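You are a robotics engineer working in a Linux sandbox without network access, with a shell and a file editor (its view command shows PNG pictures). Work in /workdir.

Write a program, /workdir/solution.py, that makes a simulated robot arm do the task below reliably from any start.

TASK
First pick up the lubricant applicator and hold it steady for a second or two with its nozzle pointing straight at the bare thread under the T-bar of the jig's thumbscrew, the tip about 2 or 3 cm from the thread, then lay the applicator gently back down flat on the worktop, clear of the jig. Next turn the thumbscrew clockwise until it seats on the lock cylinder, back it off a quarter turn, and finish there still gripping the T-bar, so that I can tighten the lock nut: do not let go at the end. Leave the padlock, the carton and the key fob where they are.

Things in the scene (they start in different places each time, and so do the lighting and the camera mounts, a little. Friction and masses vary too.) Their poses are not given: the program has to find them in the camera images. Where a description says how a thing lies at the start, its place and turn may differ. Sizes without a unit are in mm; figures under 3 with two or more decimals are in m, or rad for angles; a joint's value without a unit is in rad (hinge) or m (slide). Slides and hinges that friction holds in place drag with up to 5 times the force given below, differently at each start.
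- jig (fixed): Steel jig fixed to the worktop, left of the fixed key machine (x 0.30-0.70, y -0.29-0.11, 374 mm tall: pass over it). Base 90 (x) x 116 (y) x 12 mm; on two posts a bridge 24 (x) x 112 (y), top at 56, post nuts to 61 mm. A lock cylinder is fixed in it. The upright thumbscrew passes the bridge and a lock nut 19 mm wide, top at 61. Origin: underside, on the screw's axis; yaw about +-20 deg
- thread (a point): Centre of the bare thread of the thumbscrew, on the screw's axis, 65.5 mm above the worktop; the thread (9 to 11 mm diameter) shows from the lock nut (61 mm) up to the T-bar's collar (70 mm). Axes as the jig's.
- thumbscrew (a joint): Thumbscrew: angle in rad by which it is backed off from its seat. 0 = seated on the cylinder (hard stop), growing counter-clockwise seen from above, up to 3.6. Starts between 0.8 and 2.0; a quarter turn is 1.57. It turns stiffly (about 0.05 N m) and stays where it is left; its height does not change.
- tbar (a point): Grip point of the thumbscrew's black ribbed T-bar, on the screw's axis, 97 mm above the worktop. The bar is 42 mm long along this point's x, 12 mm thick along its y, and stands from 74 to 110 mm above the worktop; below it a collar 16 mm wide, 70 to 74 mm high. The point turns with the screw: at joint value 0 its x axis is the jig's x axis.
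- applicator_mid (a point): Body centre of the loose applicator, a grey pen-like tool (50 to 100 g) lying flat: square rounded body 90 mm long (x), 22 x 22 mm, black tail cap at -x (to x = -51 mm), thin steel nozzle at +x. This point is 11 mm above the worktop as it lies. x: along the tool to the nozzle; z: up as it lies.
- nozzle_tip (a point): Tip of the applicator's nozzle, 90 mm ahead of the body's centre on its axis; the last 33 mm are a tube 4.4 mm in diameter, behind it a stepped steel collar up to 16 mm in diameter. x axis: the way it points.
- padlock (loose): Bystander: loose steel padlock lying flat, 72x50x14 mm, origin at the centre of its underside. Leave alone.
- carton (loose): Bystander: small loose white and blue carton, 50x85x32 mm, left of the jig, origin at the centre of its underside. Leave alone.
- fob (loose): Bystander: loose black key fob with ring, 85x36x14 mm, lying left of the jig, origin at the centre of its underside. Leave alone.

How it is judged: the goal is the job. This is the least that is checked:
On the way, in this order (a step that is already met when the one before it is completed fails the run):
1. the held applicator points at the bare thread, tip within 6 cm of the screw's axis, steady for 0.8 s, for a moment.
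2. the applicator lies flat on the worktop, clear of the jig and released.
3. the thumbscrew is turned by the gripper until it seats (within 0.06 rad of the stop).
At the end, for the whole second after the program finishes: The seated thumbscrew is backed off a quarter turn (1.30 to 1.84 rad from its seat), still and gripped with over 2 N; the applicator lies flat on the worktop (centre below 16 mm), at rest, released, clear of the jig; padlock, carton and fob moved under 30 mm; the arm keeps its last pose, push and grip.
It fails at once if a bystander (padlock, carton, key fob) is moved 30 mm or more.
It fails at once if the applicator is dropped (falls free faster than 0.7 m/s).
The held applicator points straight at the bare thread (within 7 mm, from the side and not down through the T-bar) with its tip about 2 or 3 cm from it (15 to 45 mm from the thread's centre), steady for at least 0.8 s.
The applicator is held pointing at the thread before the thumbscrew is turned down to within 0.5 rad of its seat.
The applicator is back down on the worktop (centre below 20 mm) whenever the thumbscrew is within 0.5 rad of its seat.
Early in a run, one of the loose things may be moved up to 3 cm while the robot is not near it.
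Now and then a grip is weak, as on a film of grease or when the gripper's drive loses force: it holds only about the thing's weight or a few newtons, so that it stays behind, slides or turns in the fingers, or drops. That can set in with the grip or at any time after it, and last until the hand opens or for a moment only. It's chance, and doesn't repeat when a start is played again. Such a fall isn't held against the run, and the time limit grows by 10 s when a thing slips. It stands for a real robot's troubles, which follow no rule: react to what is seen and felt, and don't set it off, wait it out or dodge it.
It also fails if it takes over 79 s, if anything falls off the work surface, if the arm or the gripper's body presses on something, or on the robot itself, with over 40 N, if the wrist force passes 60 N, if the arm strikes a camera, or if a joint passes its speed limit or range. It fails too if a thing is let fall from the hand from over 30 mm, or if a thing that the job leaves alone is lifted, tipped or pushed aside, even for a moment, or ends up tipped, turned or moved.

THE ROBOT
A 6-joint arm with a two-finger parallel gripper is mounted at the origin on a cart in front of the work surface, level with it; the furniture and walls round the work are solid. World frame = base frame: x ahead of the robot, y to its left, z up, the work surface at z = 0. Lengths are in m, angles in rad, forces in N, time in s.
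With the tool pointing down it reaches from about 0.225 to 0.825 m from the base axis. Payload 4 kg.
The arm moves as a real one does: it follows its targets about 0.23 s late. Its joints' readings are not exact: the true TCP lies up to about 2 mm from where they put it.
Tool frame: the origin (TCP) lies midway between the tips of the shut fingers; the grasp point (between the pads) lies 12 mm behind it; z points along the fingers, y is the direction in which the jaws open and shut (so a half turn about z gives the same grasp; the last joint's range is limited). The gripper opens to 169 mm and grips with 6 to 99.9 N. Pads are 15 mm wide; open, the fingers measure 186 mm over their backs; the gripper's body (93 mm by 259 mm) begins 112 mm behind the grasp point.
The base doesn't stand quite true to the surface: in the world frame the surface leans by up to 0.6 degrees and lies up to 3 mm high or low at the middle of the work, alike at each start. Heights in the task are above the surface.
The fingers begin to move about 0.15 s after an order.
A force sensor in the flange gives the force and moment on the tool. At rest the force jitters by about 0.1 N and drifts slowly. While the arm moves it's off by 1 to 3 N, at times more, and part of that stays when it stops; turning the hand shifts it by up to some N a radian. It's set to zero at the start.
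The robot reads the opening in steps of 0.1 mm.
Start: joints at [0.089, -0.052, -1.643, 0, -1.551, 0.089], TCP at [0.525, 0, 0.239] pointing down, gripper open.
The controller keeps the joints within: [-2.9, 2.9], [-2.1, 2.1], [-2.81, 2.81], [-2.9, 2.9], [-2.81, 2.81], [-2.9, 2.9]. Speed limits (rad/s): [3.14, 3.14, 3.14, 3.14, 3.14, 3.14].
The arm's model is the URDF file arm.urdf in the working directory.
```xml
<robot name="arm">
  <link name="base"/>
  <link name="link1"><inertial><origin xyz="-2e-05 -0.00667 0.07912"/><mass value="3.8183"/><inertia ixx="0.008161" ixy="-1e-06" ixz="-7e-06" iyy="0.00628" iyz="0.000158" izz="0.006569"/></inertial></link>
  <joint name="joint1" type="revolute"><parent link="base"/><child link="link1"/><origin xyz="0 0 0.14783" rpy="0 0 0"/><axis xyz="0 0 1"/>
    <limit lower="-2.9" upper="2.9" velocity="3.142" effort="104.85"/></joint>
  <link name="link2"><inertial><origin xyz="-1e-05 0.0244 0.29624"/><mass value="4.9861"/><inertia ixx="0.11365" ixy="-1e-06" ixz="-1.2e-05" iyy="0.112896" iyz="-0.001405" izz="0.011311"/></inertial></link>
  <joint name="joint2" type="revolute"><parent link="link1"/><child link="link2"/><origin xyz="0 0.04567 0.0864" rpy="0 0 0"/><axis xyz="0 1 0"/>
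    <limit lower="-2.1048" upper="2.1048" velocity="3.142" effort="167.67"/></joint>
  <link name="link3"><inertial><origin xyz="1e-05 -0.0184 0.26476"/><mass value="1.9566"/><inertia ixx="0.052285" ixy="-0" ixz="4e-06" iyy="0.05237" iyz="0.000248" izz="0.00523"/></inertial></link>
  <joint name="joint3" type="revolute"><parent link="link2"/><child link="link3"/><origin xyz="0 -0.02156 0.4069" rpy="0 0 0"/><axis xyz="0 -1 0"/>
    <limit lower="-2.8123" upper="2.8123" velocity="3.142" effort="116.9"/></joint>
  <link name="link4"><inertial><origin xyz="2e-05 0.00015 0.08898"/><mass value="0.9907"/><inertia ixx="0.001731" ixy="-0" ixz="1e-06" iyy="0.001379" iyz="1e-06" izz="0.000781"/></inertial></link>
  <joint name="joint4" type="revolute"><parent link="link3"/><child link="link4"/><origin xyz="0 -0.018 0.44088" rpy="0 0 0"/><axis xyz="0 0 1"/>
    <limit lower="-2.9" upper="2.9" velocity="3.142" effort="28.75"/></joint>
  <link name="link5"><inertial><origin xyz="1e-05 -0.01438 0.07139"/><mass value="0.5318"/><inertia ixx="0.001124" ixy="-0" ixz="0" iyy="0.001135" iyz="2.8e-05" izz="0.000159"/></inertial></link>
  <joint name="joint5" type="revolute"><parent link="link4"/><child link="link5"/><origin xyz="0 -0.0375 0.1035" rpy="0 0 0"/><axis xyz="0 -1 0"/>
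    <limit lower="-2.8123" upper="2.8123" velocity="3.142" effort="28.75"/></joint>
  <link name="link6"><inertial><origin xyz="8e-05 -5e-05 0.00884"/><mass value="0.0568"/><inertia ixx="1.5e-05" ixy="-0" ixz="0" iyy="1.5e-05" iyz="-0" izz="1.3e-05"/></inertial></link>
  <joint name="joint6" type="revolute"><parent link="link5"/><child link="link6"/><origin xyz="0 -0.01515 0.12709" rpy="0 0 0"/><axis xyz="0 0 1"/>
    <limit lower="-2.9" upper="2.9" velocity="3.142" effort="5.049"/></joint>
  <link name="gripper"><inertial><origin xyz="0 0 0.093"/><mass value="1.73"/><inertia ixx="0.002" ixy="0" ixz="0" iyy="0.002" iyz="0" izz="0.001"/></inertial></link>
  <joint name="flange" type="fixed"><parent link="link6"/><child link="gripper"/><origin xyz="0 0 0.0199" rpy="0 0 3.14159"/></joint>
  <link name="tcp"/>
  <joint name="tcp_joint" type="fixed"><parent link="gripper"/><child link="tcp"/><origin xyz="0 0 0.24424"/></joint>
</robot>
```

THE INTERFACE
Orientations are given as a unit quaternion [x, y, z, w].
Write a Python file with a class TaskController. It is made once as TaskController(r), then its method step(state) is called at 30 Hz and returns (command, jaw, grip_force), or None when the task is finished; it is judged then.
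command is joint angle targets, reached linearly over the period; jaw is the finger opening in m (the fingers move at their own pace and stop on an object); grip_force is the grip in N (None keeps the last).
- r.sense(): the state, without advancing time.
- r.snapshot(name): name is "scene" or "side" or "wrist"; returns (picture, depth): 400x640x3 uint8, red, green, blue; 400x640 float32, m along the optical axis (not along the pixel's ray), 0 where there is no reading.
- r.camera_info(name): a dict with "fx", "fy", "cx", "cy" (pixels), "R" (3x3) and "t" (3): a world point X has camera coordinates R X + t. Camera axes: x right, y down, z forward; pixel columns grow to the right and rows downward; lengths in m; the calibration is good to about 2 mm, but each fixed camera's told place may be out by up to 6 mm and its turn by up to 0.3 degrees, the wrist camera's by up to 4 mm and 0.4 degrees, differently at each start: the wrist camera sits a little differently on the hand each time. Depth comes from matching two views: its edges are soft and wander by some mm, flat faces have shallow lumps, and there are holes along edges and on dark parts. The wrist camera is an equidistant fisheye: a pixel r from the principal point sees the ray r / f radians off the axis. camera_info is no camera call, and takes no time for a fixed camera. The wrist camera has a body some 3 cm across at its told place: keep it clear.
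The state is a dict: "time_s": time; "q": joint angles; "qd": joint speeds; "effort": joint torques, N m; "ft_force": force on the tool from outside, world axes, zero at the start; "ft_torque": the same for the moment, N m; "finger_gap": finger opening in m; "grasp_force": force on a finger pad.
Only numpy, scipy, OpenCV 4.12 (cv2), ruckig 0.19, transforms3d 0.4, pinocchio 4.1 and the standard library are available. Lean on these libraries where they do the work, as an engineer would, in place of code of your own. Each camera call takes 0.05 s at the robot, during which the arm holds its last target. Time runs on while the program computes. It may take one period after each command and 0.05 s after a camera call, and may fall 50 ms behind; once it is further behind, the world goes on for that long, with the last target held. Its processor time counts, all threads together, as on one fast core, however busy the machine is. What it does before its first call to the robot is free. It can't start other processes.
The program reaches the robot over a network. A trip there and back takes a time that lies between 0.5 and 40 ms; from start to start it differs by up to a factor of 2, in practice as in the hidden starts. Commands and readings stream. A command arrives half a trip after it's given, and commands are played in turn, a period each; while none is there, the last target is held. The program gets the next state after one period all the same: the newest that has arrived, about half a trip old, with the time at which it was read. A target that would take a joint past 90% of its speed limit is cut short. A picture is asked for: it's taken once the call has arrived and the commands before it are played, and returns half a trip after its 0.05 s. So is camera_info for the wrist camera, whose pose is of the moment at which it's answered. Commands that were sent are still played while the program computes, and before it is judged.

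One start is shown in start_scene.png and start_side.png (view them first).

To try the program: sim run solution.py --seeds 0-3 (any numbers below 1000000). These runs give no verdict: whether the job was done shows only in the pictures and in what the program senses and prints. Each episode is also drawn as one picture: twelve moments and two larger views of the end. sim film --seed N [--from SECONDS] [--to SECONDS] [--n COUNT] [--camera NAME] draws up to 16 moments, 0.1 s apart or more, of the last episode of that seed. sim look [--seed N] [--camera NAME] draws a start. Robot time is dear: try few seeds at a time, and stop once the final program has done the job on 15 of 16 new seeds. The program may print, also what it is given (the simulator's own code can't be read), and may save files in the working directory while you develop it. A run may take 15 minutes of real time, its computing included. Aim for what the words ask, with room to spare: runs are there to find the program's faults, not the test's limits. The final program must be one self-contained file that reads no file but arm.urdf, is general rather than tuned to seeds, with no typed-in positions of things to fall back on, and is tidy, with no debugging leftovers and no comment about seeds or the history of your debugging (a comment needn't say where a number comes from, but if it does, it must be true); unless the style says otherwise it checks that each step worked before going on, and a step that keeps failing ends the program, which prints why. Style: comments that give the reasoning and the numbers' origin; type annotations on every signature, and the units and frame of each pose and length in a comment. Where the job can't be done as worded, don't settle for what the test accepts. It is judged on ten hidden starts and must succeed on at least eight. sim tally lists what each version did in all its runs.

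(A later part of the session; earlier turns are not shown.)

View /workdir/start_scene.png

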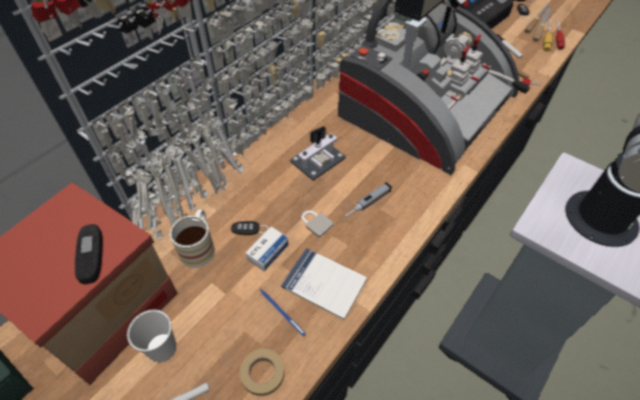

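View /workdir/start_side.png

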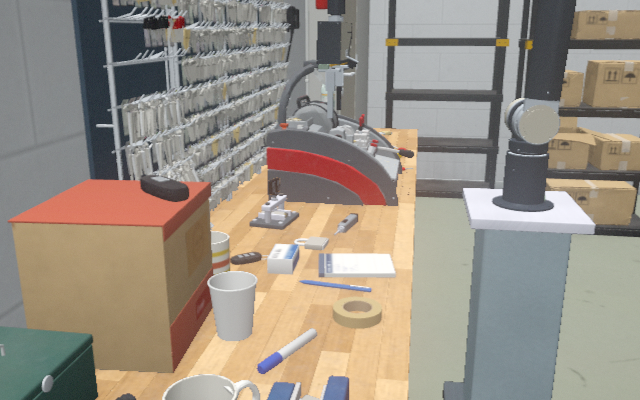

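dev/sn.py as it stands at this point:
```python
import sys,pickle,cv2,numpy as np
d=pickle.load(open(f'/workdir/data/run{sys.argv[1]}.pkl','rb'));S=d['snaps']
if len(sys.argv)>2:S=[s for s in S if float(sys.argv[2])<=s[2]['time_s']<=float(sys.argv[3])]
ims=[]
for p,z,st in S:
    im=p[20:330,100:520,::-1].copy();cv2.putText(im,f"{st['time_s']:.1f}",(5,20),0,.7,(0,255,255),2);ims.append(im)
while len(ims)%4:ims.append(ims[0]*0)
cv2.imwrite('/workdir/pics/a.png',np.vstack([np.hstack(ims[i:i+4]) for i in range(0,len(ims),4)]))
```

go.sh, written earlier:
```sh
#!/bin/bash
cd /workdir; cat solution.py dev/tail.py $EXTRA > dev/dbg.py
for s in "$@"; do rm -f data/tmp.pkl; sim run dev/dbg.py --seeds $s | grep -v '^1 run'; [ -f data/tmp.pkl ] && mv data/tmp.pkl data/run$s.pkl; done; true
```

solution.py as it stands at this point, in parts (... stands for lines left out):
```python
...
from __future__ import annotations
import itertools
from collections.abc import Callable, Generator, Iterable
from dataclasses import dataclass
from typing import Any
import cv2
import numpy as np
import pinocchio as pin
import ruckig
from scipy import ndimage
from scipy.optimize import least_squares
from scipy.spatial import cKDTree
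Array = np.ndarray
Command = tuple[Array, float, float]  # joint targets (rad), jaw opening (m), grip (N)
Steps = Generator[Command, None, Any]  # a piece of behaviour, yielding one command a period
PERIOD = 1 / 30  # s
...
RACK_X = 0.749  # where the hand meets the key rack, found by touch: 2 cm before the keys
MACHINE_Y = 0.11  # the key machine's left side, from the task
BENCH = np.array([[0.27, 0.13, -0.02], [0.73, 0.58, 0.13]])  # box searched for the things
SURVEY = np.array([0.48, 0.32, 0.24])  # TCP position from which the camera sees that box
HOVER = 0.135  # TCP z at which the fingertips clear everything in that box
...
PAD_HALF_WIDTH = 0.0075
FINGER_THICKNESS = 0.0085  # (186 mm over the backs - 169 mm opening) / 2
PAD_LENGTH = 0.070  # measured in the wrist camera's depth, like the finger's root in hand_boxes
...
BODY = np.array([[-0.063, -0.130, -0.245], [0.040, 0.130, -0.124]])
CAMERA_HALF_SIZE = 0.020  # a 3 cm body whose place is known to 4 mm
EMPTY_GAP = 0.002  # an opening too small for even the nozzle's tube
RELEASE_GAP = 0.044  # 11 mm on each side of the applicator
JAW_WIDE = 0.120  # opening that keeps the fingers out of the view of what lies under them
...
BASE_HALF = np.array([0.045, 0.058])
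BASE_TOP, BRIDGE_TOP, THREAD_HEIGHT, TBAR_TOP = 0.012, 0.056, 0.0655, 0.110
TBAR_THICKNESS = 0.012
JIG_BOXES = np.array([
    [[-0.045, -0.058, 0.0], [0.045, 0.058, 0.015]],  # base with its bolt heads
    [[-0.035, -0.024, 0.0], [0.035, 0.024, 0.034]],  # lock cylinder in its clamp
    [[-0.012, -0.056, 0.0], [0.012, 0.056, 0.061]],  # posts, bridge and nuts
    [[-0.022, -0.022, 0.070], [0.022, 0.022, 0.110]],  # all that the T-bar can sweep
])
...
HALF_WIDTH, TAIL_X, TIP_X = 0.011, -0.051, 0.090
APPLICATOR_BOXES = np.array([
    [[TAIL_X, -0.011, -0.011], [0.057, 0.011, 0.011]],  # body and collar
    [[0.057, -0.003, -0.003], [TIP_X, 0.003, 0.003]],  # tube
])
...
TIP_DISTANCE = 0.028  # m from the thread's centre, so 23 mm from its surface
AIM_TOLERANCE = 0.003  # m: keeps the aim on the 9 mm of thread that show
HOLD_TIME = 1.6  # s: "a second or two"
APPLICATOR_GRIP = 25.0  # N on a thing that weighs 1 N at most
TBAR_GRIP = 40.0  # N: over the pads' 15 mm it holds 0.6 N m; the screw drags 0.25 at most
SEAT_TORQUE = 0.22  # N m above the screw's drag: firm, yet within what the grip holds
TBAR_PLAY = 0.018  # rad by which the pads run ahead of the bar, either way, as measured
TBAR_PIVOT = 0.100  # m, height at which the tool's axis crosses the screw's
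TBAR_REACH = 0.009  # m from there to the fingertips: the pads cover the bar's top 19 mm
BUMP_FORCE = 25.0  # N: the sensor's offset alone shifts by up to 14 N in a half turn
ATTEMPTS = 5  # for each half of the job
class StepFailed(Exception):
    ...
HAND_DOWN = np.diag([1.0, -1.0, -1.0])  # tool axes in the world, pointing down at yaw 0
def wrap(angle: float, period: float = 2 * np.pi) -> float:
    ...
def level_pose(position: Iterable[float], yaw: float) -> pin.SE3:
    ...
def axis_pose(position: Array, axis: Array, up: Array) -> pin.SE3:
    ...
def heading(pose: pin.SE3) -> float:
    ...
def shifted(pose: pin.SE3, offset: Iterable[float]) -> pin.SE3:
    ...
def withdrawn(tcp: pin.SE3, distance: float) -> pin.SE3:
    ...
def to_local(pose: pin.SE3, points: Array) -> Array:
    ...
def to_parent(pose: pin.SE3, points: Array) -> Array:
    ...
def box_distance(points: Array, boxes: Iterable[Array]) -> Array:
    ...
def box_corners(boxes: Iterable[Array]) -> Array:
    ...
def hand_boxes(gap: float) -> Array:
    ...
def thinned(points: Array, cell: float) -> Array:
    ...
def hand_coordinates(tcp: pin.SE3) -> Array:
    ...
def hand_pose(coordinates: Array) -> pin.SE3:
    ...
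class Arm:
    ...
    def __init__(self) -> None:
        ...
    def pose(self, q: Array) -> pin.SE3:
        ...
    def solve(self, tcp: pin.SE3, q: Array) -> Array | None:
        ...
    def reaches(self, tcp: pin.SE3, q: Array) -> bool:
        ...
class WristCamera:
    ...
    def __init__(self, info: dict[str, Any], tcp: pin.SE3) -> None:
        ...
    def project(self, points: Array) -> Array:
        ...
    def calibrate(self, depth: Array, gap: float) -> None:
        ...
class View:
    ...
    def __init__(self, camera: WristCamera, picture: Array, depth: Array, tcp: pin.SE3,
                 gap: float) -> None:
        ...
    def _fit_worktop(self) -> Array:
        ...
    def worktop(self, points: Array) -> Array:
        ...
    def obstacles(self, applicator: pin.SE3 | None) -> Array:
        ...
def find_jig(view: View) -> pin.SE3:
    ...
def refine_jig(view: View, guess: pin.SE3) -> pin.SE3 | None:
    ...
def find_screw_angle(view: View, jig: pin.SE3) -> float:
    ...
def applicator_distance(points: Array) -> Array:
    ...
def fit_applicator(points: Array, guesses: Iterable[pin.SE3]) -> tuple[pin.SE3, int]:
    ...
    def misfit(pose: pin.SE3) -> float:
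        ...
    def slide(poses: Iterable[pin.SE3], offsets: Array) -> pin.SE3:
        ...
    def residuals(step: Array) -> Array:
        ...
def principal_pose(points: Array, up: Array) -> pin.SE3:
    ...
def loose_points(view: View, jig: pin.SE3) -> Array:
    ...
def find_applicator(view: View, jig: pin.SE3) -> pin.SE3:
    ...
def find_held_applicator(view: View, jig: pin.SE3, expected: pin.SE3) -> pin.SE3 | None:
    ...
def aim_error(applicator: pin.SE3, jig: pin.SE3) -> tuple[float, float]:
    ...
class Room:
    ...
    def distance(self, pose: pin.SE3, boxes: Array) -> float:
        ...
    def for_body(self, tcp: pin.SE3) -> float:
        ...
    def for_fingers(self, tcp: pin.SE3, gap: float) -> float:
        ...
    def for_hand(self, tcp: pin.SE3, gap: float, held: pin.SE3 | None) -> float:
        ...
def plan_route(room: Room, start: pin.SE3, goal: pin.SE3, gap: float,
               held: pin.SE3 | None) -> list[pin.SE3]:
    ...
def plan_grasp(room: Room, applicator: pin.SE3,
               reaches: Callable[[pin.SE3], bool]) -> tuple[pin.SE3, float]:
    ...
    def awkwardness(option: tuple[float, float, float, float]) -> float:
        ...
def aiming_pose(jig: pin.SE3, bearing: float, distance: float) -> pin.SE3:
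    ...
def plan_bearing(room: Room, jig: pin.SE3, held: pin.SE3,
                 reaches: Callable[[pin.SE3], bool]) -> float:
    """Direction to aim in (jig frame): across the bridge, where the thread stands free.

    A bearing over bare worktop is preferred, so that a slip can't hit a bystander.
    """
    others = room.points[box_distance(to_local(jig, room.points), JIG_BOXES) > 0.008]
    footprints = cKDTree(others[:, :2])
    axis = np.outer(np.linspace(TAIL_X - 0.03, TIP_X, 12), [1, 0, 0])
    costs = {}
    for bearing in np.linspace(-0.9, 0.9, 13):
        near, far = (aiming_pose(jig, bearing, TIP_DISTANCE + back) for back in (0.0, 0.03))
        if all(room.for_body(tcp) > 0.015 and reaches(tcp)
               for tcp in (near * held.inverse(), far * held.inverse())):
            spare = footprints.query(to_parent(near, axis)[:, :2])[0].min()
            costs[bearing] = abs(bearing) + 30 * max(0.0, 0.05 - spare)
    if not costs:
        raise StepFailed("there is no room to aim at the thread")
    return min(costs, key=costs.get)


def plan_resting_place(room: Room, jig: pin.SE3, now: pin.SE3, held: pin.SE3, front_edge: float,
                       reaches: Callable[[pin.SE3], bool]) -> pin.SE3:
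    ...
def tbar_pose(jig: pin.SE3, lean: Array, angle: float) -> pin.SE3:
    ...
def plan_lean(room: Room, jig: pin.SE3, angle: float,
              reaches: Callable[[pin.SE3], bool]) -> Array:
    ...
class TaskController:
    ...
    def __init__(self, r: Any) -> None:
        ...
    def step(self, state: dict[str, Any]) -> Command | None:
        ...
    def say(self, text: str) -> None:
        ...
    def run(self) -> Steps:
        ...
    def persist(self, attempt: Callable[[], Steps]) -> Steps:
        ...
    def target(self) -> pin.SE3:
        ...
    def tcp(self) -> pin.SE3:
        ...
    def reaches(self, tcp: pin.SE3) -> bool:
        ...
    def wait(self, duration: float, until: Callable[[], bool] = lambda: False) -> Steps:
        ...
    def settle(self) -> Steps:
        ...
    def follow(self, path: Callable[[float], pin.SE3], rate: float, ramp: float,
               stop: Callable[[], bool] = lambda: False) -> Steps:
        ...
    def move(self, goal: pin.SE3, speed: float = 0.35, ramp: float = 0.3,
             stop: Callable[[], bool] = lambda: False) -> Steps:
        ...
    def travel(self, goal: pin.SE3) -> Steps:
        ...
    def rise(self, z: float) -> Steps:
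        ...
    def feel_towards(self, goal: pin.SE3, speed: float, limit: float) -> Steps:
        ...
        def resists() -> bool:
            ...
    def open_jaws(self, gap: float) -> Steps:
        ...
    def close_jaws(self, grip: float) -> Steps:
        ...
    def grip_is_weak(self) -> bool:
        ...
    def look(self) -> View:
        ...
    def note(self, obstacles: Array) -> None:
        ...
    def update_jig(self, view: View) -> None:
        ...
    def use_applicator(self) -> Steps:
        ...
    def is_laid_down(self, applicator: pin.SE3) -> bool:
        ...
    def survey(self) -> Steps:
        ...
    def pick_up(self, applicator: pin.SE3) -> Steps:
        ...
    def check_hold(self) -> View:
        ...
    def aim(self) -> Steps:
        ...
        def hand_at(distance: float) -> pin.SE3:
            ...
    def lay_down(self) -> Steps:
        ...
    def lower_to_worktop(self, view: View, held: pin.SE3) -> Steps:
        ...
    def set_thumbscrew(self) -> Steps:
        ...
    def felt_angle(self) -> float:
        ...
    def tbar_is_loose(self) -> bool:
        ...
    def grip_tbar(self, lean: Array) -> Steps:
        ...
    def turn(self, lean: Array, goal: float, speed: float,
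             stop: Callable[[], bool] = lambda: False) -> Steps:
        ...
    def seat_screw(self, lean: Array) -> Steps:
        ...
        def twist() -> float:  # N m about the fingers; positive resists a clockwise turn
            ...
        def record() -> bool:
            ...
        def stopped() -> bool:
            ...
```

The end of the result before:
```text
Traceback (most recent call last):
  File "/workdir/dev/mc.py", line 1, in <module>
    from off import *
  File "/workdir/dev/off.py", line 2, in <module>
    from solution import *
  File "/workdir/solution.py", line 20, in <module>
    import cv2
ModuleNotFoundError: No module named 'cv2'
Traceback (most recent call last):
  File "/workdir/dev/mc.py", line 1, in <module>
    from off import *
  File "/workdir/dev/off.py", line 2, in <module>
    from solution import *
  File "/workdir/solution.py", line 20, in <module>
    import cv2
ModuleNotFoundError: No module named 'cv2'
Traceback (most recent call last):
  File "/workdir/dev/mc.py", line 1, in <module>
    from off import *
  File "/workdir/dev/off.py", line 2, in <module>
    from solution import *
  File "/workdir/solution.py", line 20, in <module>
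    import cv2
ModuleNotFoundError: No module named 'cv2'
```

```bash
cd /workdir; export OMP_NUM_THREADS=1; for i in 1 2 3; do python3 dev/mc.py $i > /tmp/mc$i & done; wait; cat /tmp/mc?
```

```text
jig [647. 343.] 12 1.0 app [550.6 236.4] -151 [12.1 10.4 11.3 20.2 40.  40.  40.  18.3] [-11.8  21. ] [ -0.  -21.8] 0.9
jig [652.6 375. ] 18 1.4 app [418.5 201.3] 52 [40.  15.6 21.8 12.  31.9 40.  40.  19.5] [-19.1  14.7] [ -0.  -24.1] 0.9
jig [573.  317.9] -25 2.0 app [410.8 248.8] -154 [40.  13.4 31.6 20.2 40.  40.  40.  40. ] [-7.6 15.4] [-0. -0.] 0.8
jig [613.9 365.1] 2 1.2 app [540.2 205. ] -19 [33.7 11.5 30.5 20.2 40.  40.  21.6 13.9] [-21.7 -17.4] [-0.  -6.9] 1.0
jig [549.  341.4] -1 1.0 app [588.  229.3] 4 [17.2 10.8 15.4 20.2 40.  40.  25.  40. ] [-15.6  15.8] [-0. -0.] 1.1
jig [655.5 295.4] -32 1.9 app [505.6 222.2] -139 [40.  10.8 10.5 20.2 40.  40.  38.9 13.6] [-15.7  18.2] [ -0.  -22.9] 0.8
jig [661.9 340.7] 6 1.0 app [356.  212.5] 167 [40.  22.4 40.  20.2 40.  40.  40.  14.2] [-1.9 -8.4] [ -2.3 -25.2] 0.7
jig [666.8 336.8] -0 0.9 app [363.  240.2] -130 [40.  14.  37.7 20.2 40.  40.  40.  18.7] [-6.5  5.6] [ -0.  -26.4] 0.7
jig [672.5 220.5] -14 0.9 app [510.  208.8] -155 [39.9 15.6 32.2 18.1 40.  40.  40.  36.6] [-23.2  15.3] [-16.  -28.6] 1.3
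jig [557.7 308.9] -4 1.4 app [485.3 240.5] 100 [40.   5.6 36.4 20.2 40.  40.  40.  40. ] [0. 0.] [-0. -0.] 0.5
jig [624.7 256.7] -15 1.5 app [456.9 223.3] 168 [40.  10.7 17.2 15.9 27.3 40.  23.1 11.5] [ -5.1 -23.5] [ -2.3 -10.3] 0.7
jig [627.2 369.9] -15 1.9 app [553.1 386.1] -109 [24.   5.5 36.5 20.2 40.  40.  28.6 14.4] [0. 0.] [ -0.  -12.6] 0.5
jig [642.2 310.3] -23 0.9 app [577.1 343.4] -116 [23.6  5.9 31.9 20.2 40.  40.  40.  40. ] [0. 0.] [ -0.  -18.3] 0.7
jig [647.5 274.1] 3 1.2 app [403.5 233.4] -154 [40.  11.4 16.4 19.2 27.7 31.6 33.3 11.6] [-7.2 -3.5] [ -2.3 -19.5] 0.8
jig [639.4 391.1] -23 1.0 app [436.9 215.7] 54 [40.  10.6 15.5 21.5 40.  40.  40.  40. ] [-13.9  10.1] [ -0.  -17.2] 0.5
jig [668.2 235.1] -17 1.7 app [358.8 206.8] -164 FAIL there is no room to aim at the thread [37.6 16. ]
jig [626.7 375.3] -13 1.7 app [538.7 214.8] -130 [40.  13.2 14.3 20.2 40.  40.  26.6 13.6] [-6.6  5.6] [ -0.  -11.5] 0.5
jig [616.4 355.4] -28 1.5 app [554.8 236.8] 149 [40.  13.8 24.3 20.2 40.  40.  23.3 15.5] [-12.5 -20.6] [-0.  -6.9] 0.5
jig [642.7 289.6] 17 1.2 app [436.9 236.2] 165 [40.  16.4 22.6 17.3 34.5 38.2 40.  22. ] [ -6.1 -23.3] [ -0.  -20.6] 0.7
jig [644.6 303.2] -21 2.0 app [449.2 240. ] -27 [40.  14.1 40.  20.2 40.  40.  36.1 15.6] [-3.9 -7.6] [ -0.  -18.3] 0.6
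jig [631.5 358.7] -30 1.9 app [518.6 211.9] 121 [40.  16.1 40.  21.5 40.  40.  29.5 14. ] [-14.7  -9. ] [ -0.  -13.8] 0.6
jig [648.6 309.7] 6 1.2 app [480.7 241.1] -144 [40.  13.8 16.  20.2 40.  40.  36.7 13.8] [-10.2  13.9] [ -2.3 -20.6] 0.7
jig [611.8 357.9] -12 1.0 app [392.9 234.4] 37 [40.  18.6 33.4 20.2 40.  40.  32.6 26.1] [-14.6  19.1] [-0.  -5.7] 0.5
jig [537.5 223.6] 15 0.9 app [462.6 292.8] 43 [35.8  6.1 30.  16.9 30.  40.  40.  15.2] [0. 0.] [-0. -0.] 0.6
jig [522.  273.4] -37 1.8 app [377.6 210.9] 173 [40.  20.  40.  20.2 40.  40.  31.7 40. ] [ -2.  -17.1] [-0. -0.] 0.5
jig [590.8 340.4] 20 1.8 app [548.4 210. ] 172 [35.8 10.4 27.  18.1 40.  40.  15.6 15.6] [-18.  -21.1] [-0. -0.] 1.0
jig [670.8 282.1] 5 1.7 app [416.3 202.2] 141 [40.  10.6 28.7 20.2 28.7 33.6 40.  14.8] [-5.4 -6.7] [ -0.  -29.8] 0.8
jig [649.8 282.8] 16 0.9 app [480.5 248.9] -22 [40.  11.2 18.5 19.2 20.9 36.4 40.  19.3] [-3.2 -8. ] [ -0.  -22.9] 0.7
jig [578.2 397.9] 9 1.6 app [352.8 237.1] -175 [40.  11.4 40.  20.2 40.  40.  33.1 33.1] [ 0.7 -8.6] [-0. -0.] 0.5
jig [624.4 269.8] 21 1.5 app [368.9 229.4] -128 [40.  12.9 17.  18.1 19.9 40.  28.5 13. ] [-6.7  5.3] [ -0.  -13.8] 0.7
jig [638.5 286.2] -28 1.9 app [478.6 212.7] 170 [39.3 12.4 25.7 16.7 28.8 40.  31.5 13.6] [-12.2 -22.2] [ -0. -16.] 1.0
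jig [545.1 387.8] 16 1.0 app [492.4 300.3] -69 [40.   5.5 35.9 20.2 40.  40.  40.  40. ] [0. 0.] [-0. -0.] 0.5
jig [611.6 243.9] 6 1.6 app [390.6 237. ] 49 [40.  10.2 25.2 18.1 23.1 40.  22.8 15. ] [-6.5  5.6] [-2.3 -6.9] 0.5
jig [642.6 273.2] -8 1.3 app [505.6 306.1] -163 [40.  40.  39.6 20.2 40.  40.  34.3 13.9] [ 2.5 -8.2] [ -0.  -18.3] 0.5
jig [669.6 347.5] -24 1.5 app [526.5 209.9] 65 [40.  14.5 15.4 20.2 40.  40.  40.  13.9] [-7.8  3.7] [ -0.  -27.5] 0.9
jig [611.2 251.3] 11 1.9 app [484.6 201.7] -157 [35.6 11.6 28.8 16.3 30.4 40.  24.5 14.1] [-22.8  15.9] [-0.  -9.2] 1.4
jig [599.3 280.6] -10 1.9 app [396.9 228.2] -176 [40.  13.1 28.  20.2 40.  40.  18.5 15.9] [  1.8 -24. ] [-0.  -2.3] 0.8
jig [578.9 227.3] -14 1.8 app [519.9 307.8] -149 [37.4  5.8 36.7 19.2 36.7 40.  40.  40. ] [0. 0.] [-0.  -1.1] 0.6
jig [605.7 383.7] 7 1.1 app [512.1 222.7] -0 [40.  17.3 28.  20.2 40.  40.  22.1 16.9] [-14.3   0.1] [-0.  -4.6] 0.7
jig [641.3 375.6] -28 1.4 app [386.8 234.2] 11 [40.  15.2 40.  21.5 40.  40.  37.6 18.4] [  4.6 -23.6] [ -0.  -17.2] 0.5
jig [559.2 364.9] -14 1.0 app [507.3 249.8] -156 [40.  12.5 13.5 20.2 40.  40.  40.  40. ] [-3.5  7.9] [-0. -0.] 0.5
jig [544.9 354.3] 6 1.2 app [569.  225.8] -174 [38.8  5.5  9.2 20.2 40.  40.  40.  40. ] [-9.   7.6] [-0. -0.] 1.2
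jig [613.4 311.1] -33 0.9 app [511.  240.3] -30 [40.   9.2 18.7 20.2 40.  40.  40.  40. ] [-4.4 -7.4] [-0.  -4.6] 0.6
```

```bash
cd /workdir; sed -i 's/np.linspace(-0.9, 0.9, 13)/np.linspace(-1.2, 1.2, 17)/; s/if all(room.for_body(tcp) > 0.015 and reaches(tcp)/if all(room.for_body(tcp) > 0.012 and reaches(tcp)/' solution.py
cat > dev/inj_tbar.py <<'E'
_B3=TaskController
class TaskController(_B3):
    n=0;weak=False
    def step(s,st):
        o=super().step(st)
        if o is None:return o
        if o[1]>0:s.weak=False
        elif s.aimed and s.held is None and st['grasp_force']>30:
            a=s.felt_angle()
            if (s.n==0 and s.seat is None and a<.6) or (s.n==1 and s.seat is not None and a>.7):s.n+=1;s.weak=True;print('INJECT',st['time_s'])
        return (o[0],o[1],6.) if s.weak else o
E
cat > dev/inj_prop.py <<'E'
_B3=TaskController
class TaskController(_B3):
    n=0
    def aim(s):
        if s.n==0:
            s.n=1
            A=aiming_pose(s.jig,.1,.018);P=A*pin.SE3(pin.rpy.rpyToMatrix(0,-.16,0),np.array([0,0,-.041]))
            yield from s.travel(aiming_pose(s.jig,.1,.058)*s.held.inverse())
            yield from s.move(shifted(P,[0,0,.012])*s.held.inverse(),.08)
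            yield from s.settle()
            yield from s.feel_towards(shifted(P,[0,0,-.004])*s.held.inverse(),.007,3)
            yield from s.open_jaws(.04)
            yield from s.rise(.06)
            yield from s.close_jaws(25);print('INJECT left on the jig')
        yield from super().aim()
E
EXTRA="dev/inj_tbar.py dev/release.py" dev/go.sh 2 0; EXTRA="dev/inj_prop.py" dev/go.sh 6; dev/go.sh 3;  python3 dev/sn.py 6 0 40
```

View /workdir/pics/a.png

```text
seed 2: ran (50.58 s, 0.74 s of it while the program computed)
  peaks (forces smoothed over 0.04 s; joint_speed as a share of its limit): {'wrist_N': 8.31, 'joint_speed': 0.58}
  printed:
      2.9 s  jig at [0.595 0.384], yaw 0.31, screw at 1.40; applicator at [0.519 0.36  0.009], yaw -1.11
     10.6 s  holding the applicator
     15.7 s  held the aim: 0.2 mm off the thread's centre, tip 28 mm from it
     22.6 s  the applicator lies flat on the worktop, clear of the jig
     29.0 s  gripping the T-bar at 1.41 rad, leaning 1 deg
    INJECT 30.2333
     31.2 s  trying again: the T-bar slipped in the fingers
     35.9 s  gripping the T-bar at 0.54 rad, leaning 1 deg
     38.4 s  seated at -0.023 rad from the jig's x: 0.79 N m against a drag of 0.16
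    INJECT 39.7667
     40.4 s  trying again: the T-bar slipped in the fingers
     45.1 s  gripping the T-bar at 0.75 rad, leaning 1 deg
     47.4 s  backed off 1.57 rad, gripping with 40 N
     47.4 s  done: holding the T-bar a quarter turn from its seat
    CHECK screw [np.float64(1.58), np.float64(1.56), np.float64(1.56), np.float64(1.56)]
seed 2 drawn, picture: /workdir/pics/film_27_2.png
seed 0: ran (60.29 s, 0.75 s of it while the program computed)
  peaks (forces smoothed over 0.04 s; joint_speed as a share of its limit): {'wrist_N': 16.1, 'joint_speed': 0.52}
  printed:
      2.8 s  jig at [0.657 0.257], yaw -0.14, screw at 1.27; applicator at [0.378 0.25  0.011], yaw -0.15
     10.5 s  trying again: the fingers got no firm hold of the applicator
     13.7 s  jig at [0.657 0.257], yaw -0.14, screw at 1.20; applicator at [0.381 0.234 0.011], yaw -0.14
     21.4 s  holding the applicator
     26.3 s  held the aim: 1.0 mm off the thread's centre, tip 28 mm from it
     33.1 s  the applicator lies flat on the worktop, clear of the jig
     38.1 s  gripping the T-bar at 1.20 rad, leaning 24 deg
    INJECT 39.1917
     40.2 s  trying again: the T-bar slipped in the fingers
     45.3 s  gripping the T-bar at 0.53 rad, leaning 23 deg
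     47.7 s  seated at -0.030 rad from the jig's x: 0.38 N m against a drag of 0.15
    INJECT 49.0917
     50.0 s  trying again: the T-bar slipped in the fingers
     55.0 s  gripping the T-bar at 0.77 rad, leaning 23 deg
     57.2 s  backed off 1.56 rad, gripping with 43 N
     57.2 s  done: holding the T-bar a quarter turn from its seat
    CHECK screw [np.float64(1.53), np.float64(1.57), np.float64(1.6), np.float64(1.6)]
seed 0 drawn, picture: /workdir/pics/film_28_0.png
seed 6: ran (60.87 s, 1.22 s of it while the program computed)
  peaks (forces smoothed over 0.04 s; joint_speed as a share of its limit): {'wrist_N': 10.73, 'joint_speed': 0.7}
  printed:
      2.9 s  jig at [0.536 0.266], yaw 0.22, screw at 1.54; applicator at [0.453 0.211 0.012], yaw 1.89
     13.8 s  holding the applicator
    INJECT left on the jig
     22.6 s  trying again: the applicator slipped out of the fingers
     25.3 s  jig at [0.536 0.266], yaw 0.22, screw at 1.54; applicator at [0.433 0.229 0.018], yaw 0.20
     33.1 s  holding the applicator
     39.8 s  held the aim: 0.3 mm off the thread's centre, tip 28 mm from it
     47.1 s  the applicator lies flat on the worktop, clear of the jig
     52.9 s  gripping the T-bar at 1.58 rad, leaning 0 deg
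     56.4 s  seated at -0.021 rad from the jig's x: 0.66 N m against a drag of 0.08
     59.5 s  backed off 1.57 rad, gripping with 40 N
     59.5 s  done: holding the T-bar a quarter turn from its seat
seed 6 drawn, picture: /workdir/pics/film_29_6.png
seed 3: ran (37.02 s, 0.28 s of it while the program computed)
  peaks (forces smoothed over 0.04 s; joint_speed as a share of its limit): {'wrist_N': 9.44, 'joint_speed': 0.61}
  printed:
      2.9 s  jig at [0.602 0.241], yaw -0.35, screw at 0.84; applicator at [0.417 0.351 0.011], yaw 2.97
     11.7 s  holding the applicator
     17.9 s  held the aim: 0.4 mm off the thread's centre, tip 29 mm from it
     24.8 s  the applicator lies flat on the worktop, clear of the jig
     29.8 s  gripping the T-bar at 0.79 rad, leaning 1 deg
     32.5 s  seated at -0.023 rad from the jig's x: 0.57 N m against a drag of 0.21
     35.7 s  backed off 1.56 rad, gripping with 40 N
     35.7 s  done: holding the T-bar a quarter turn from its seat
seed 3 drawn, picture: /workdir/pics/film_30_3.png
```

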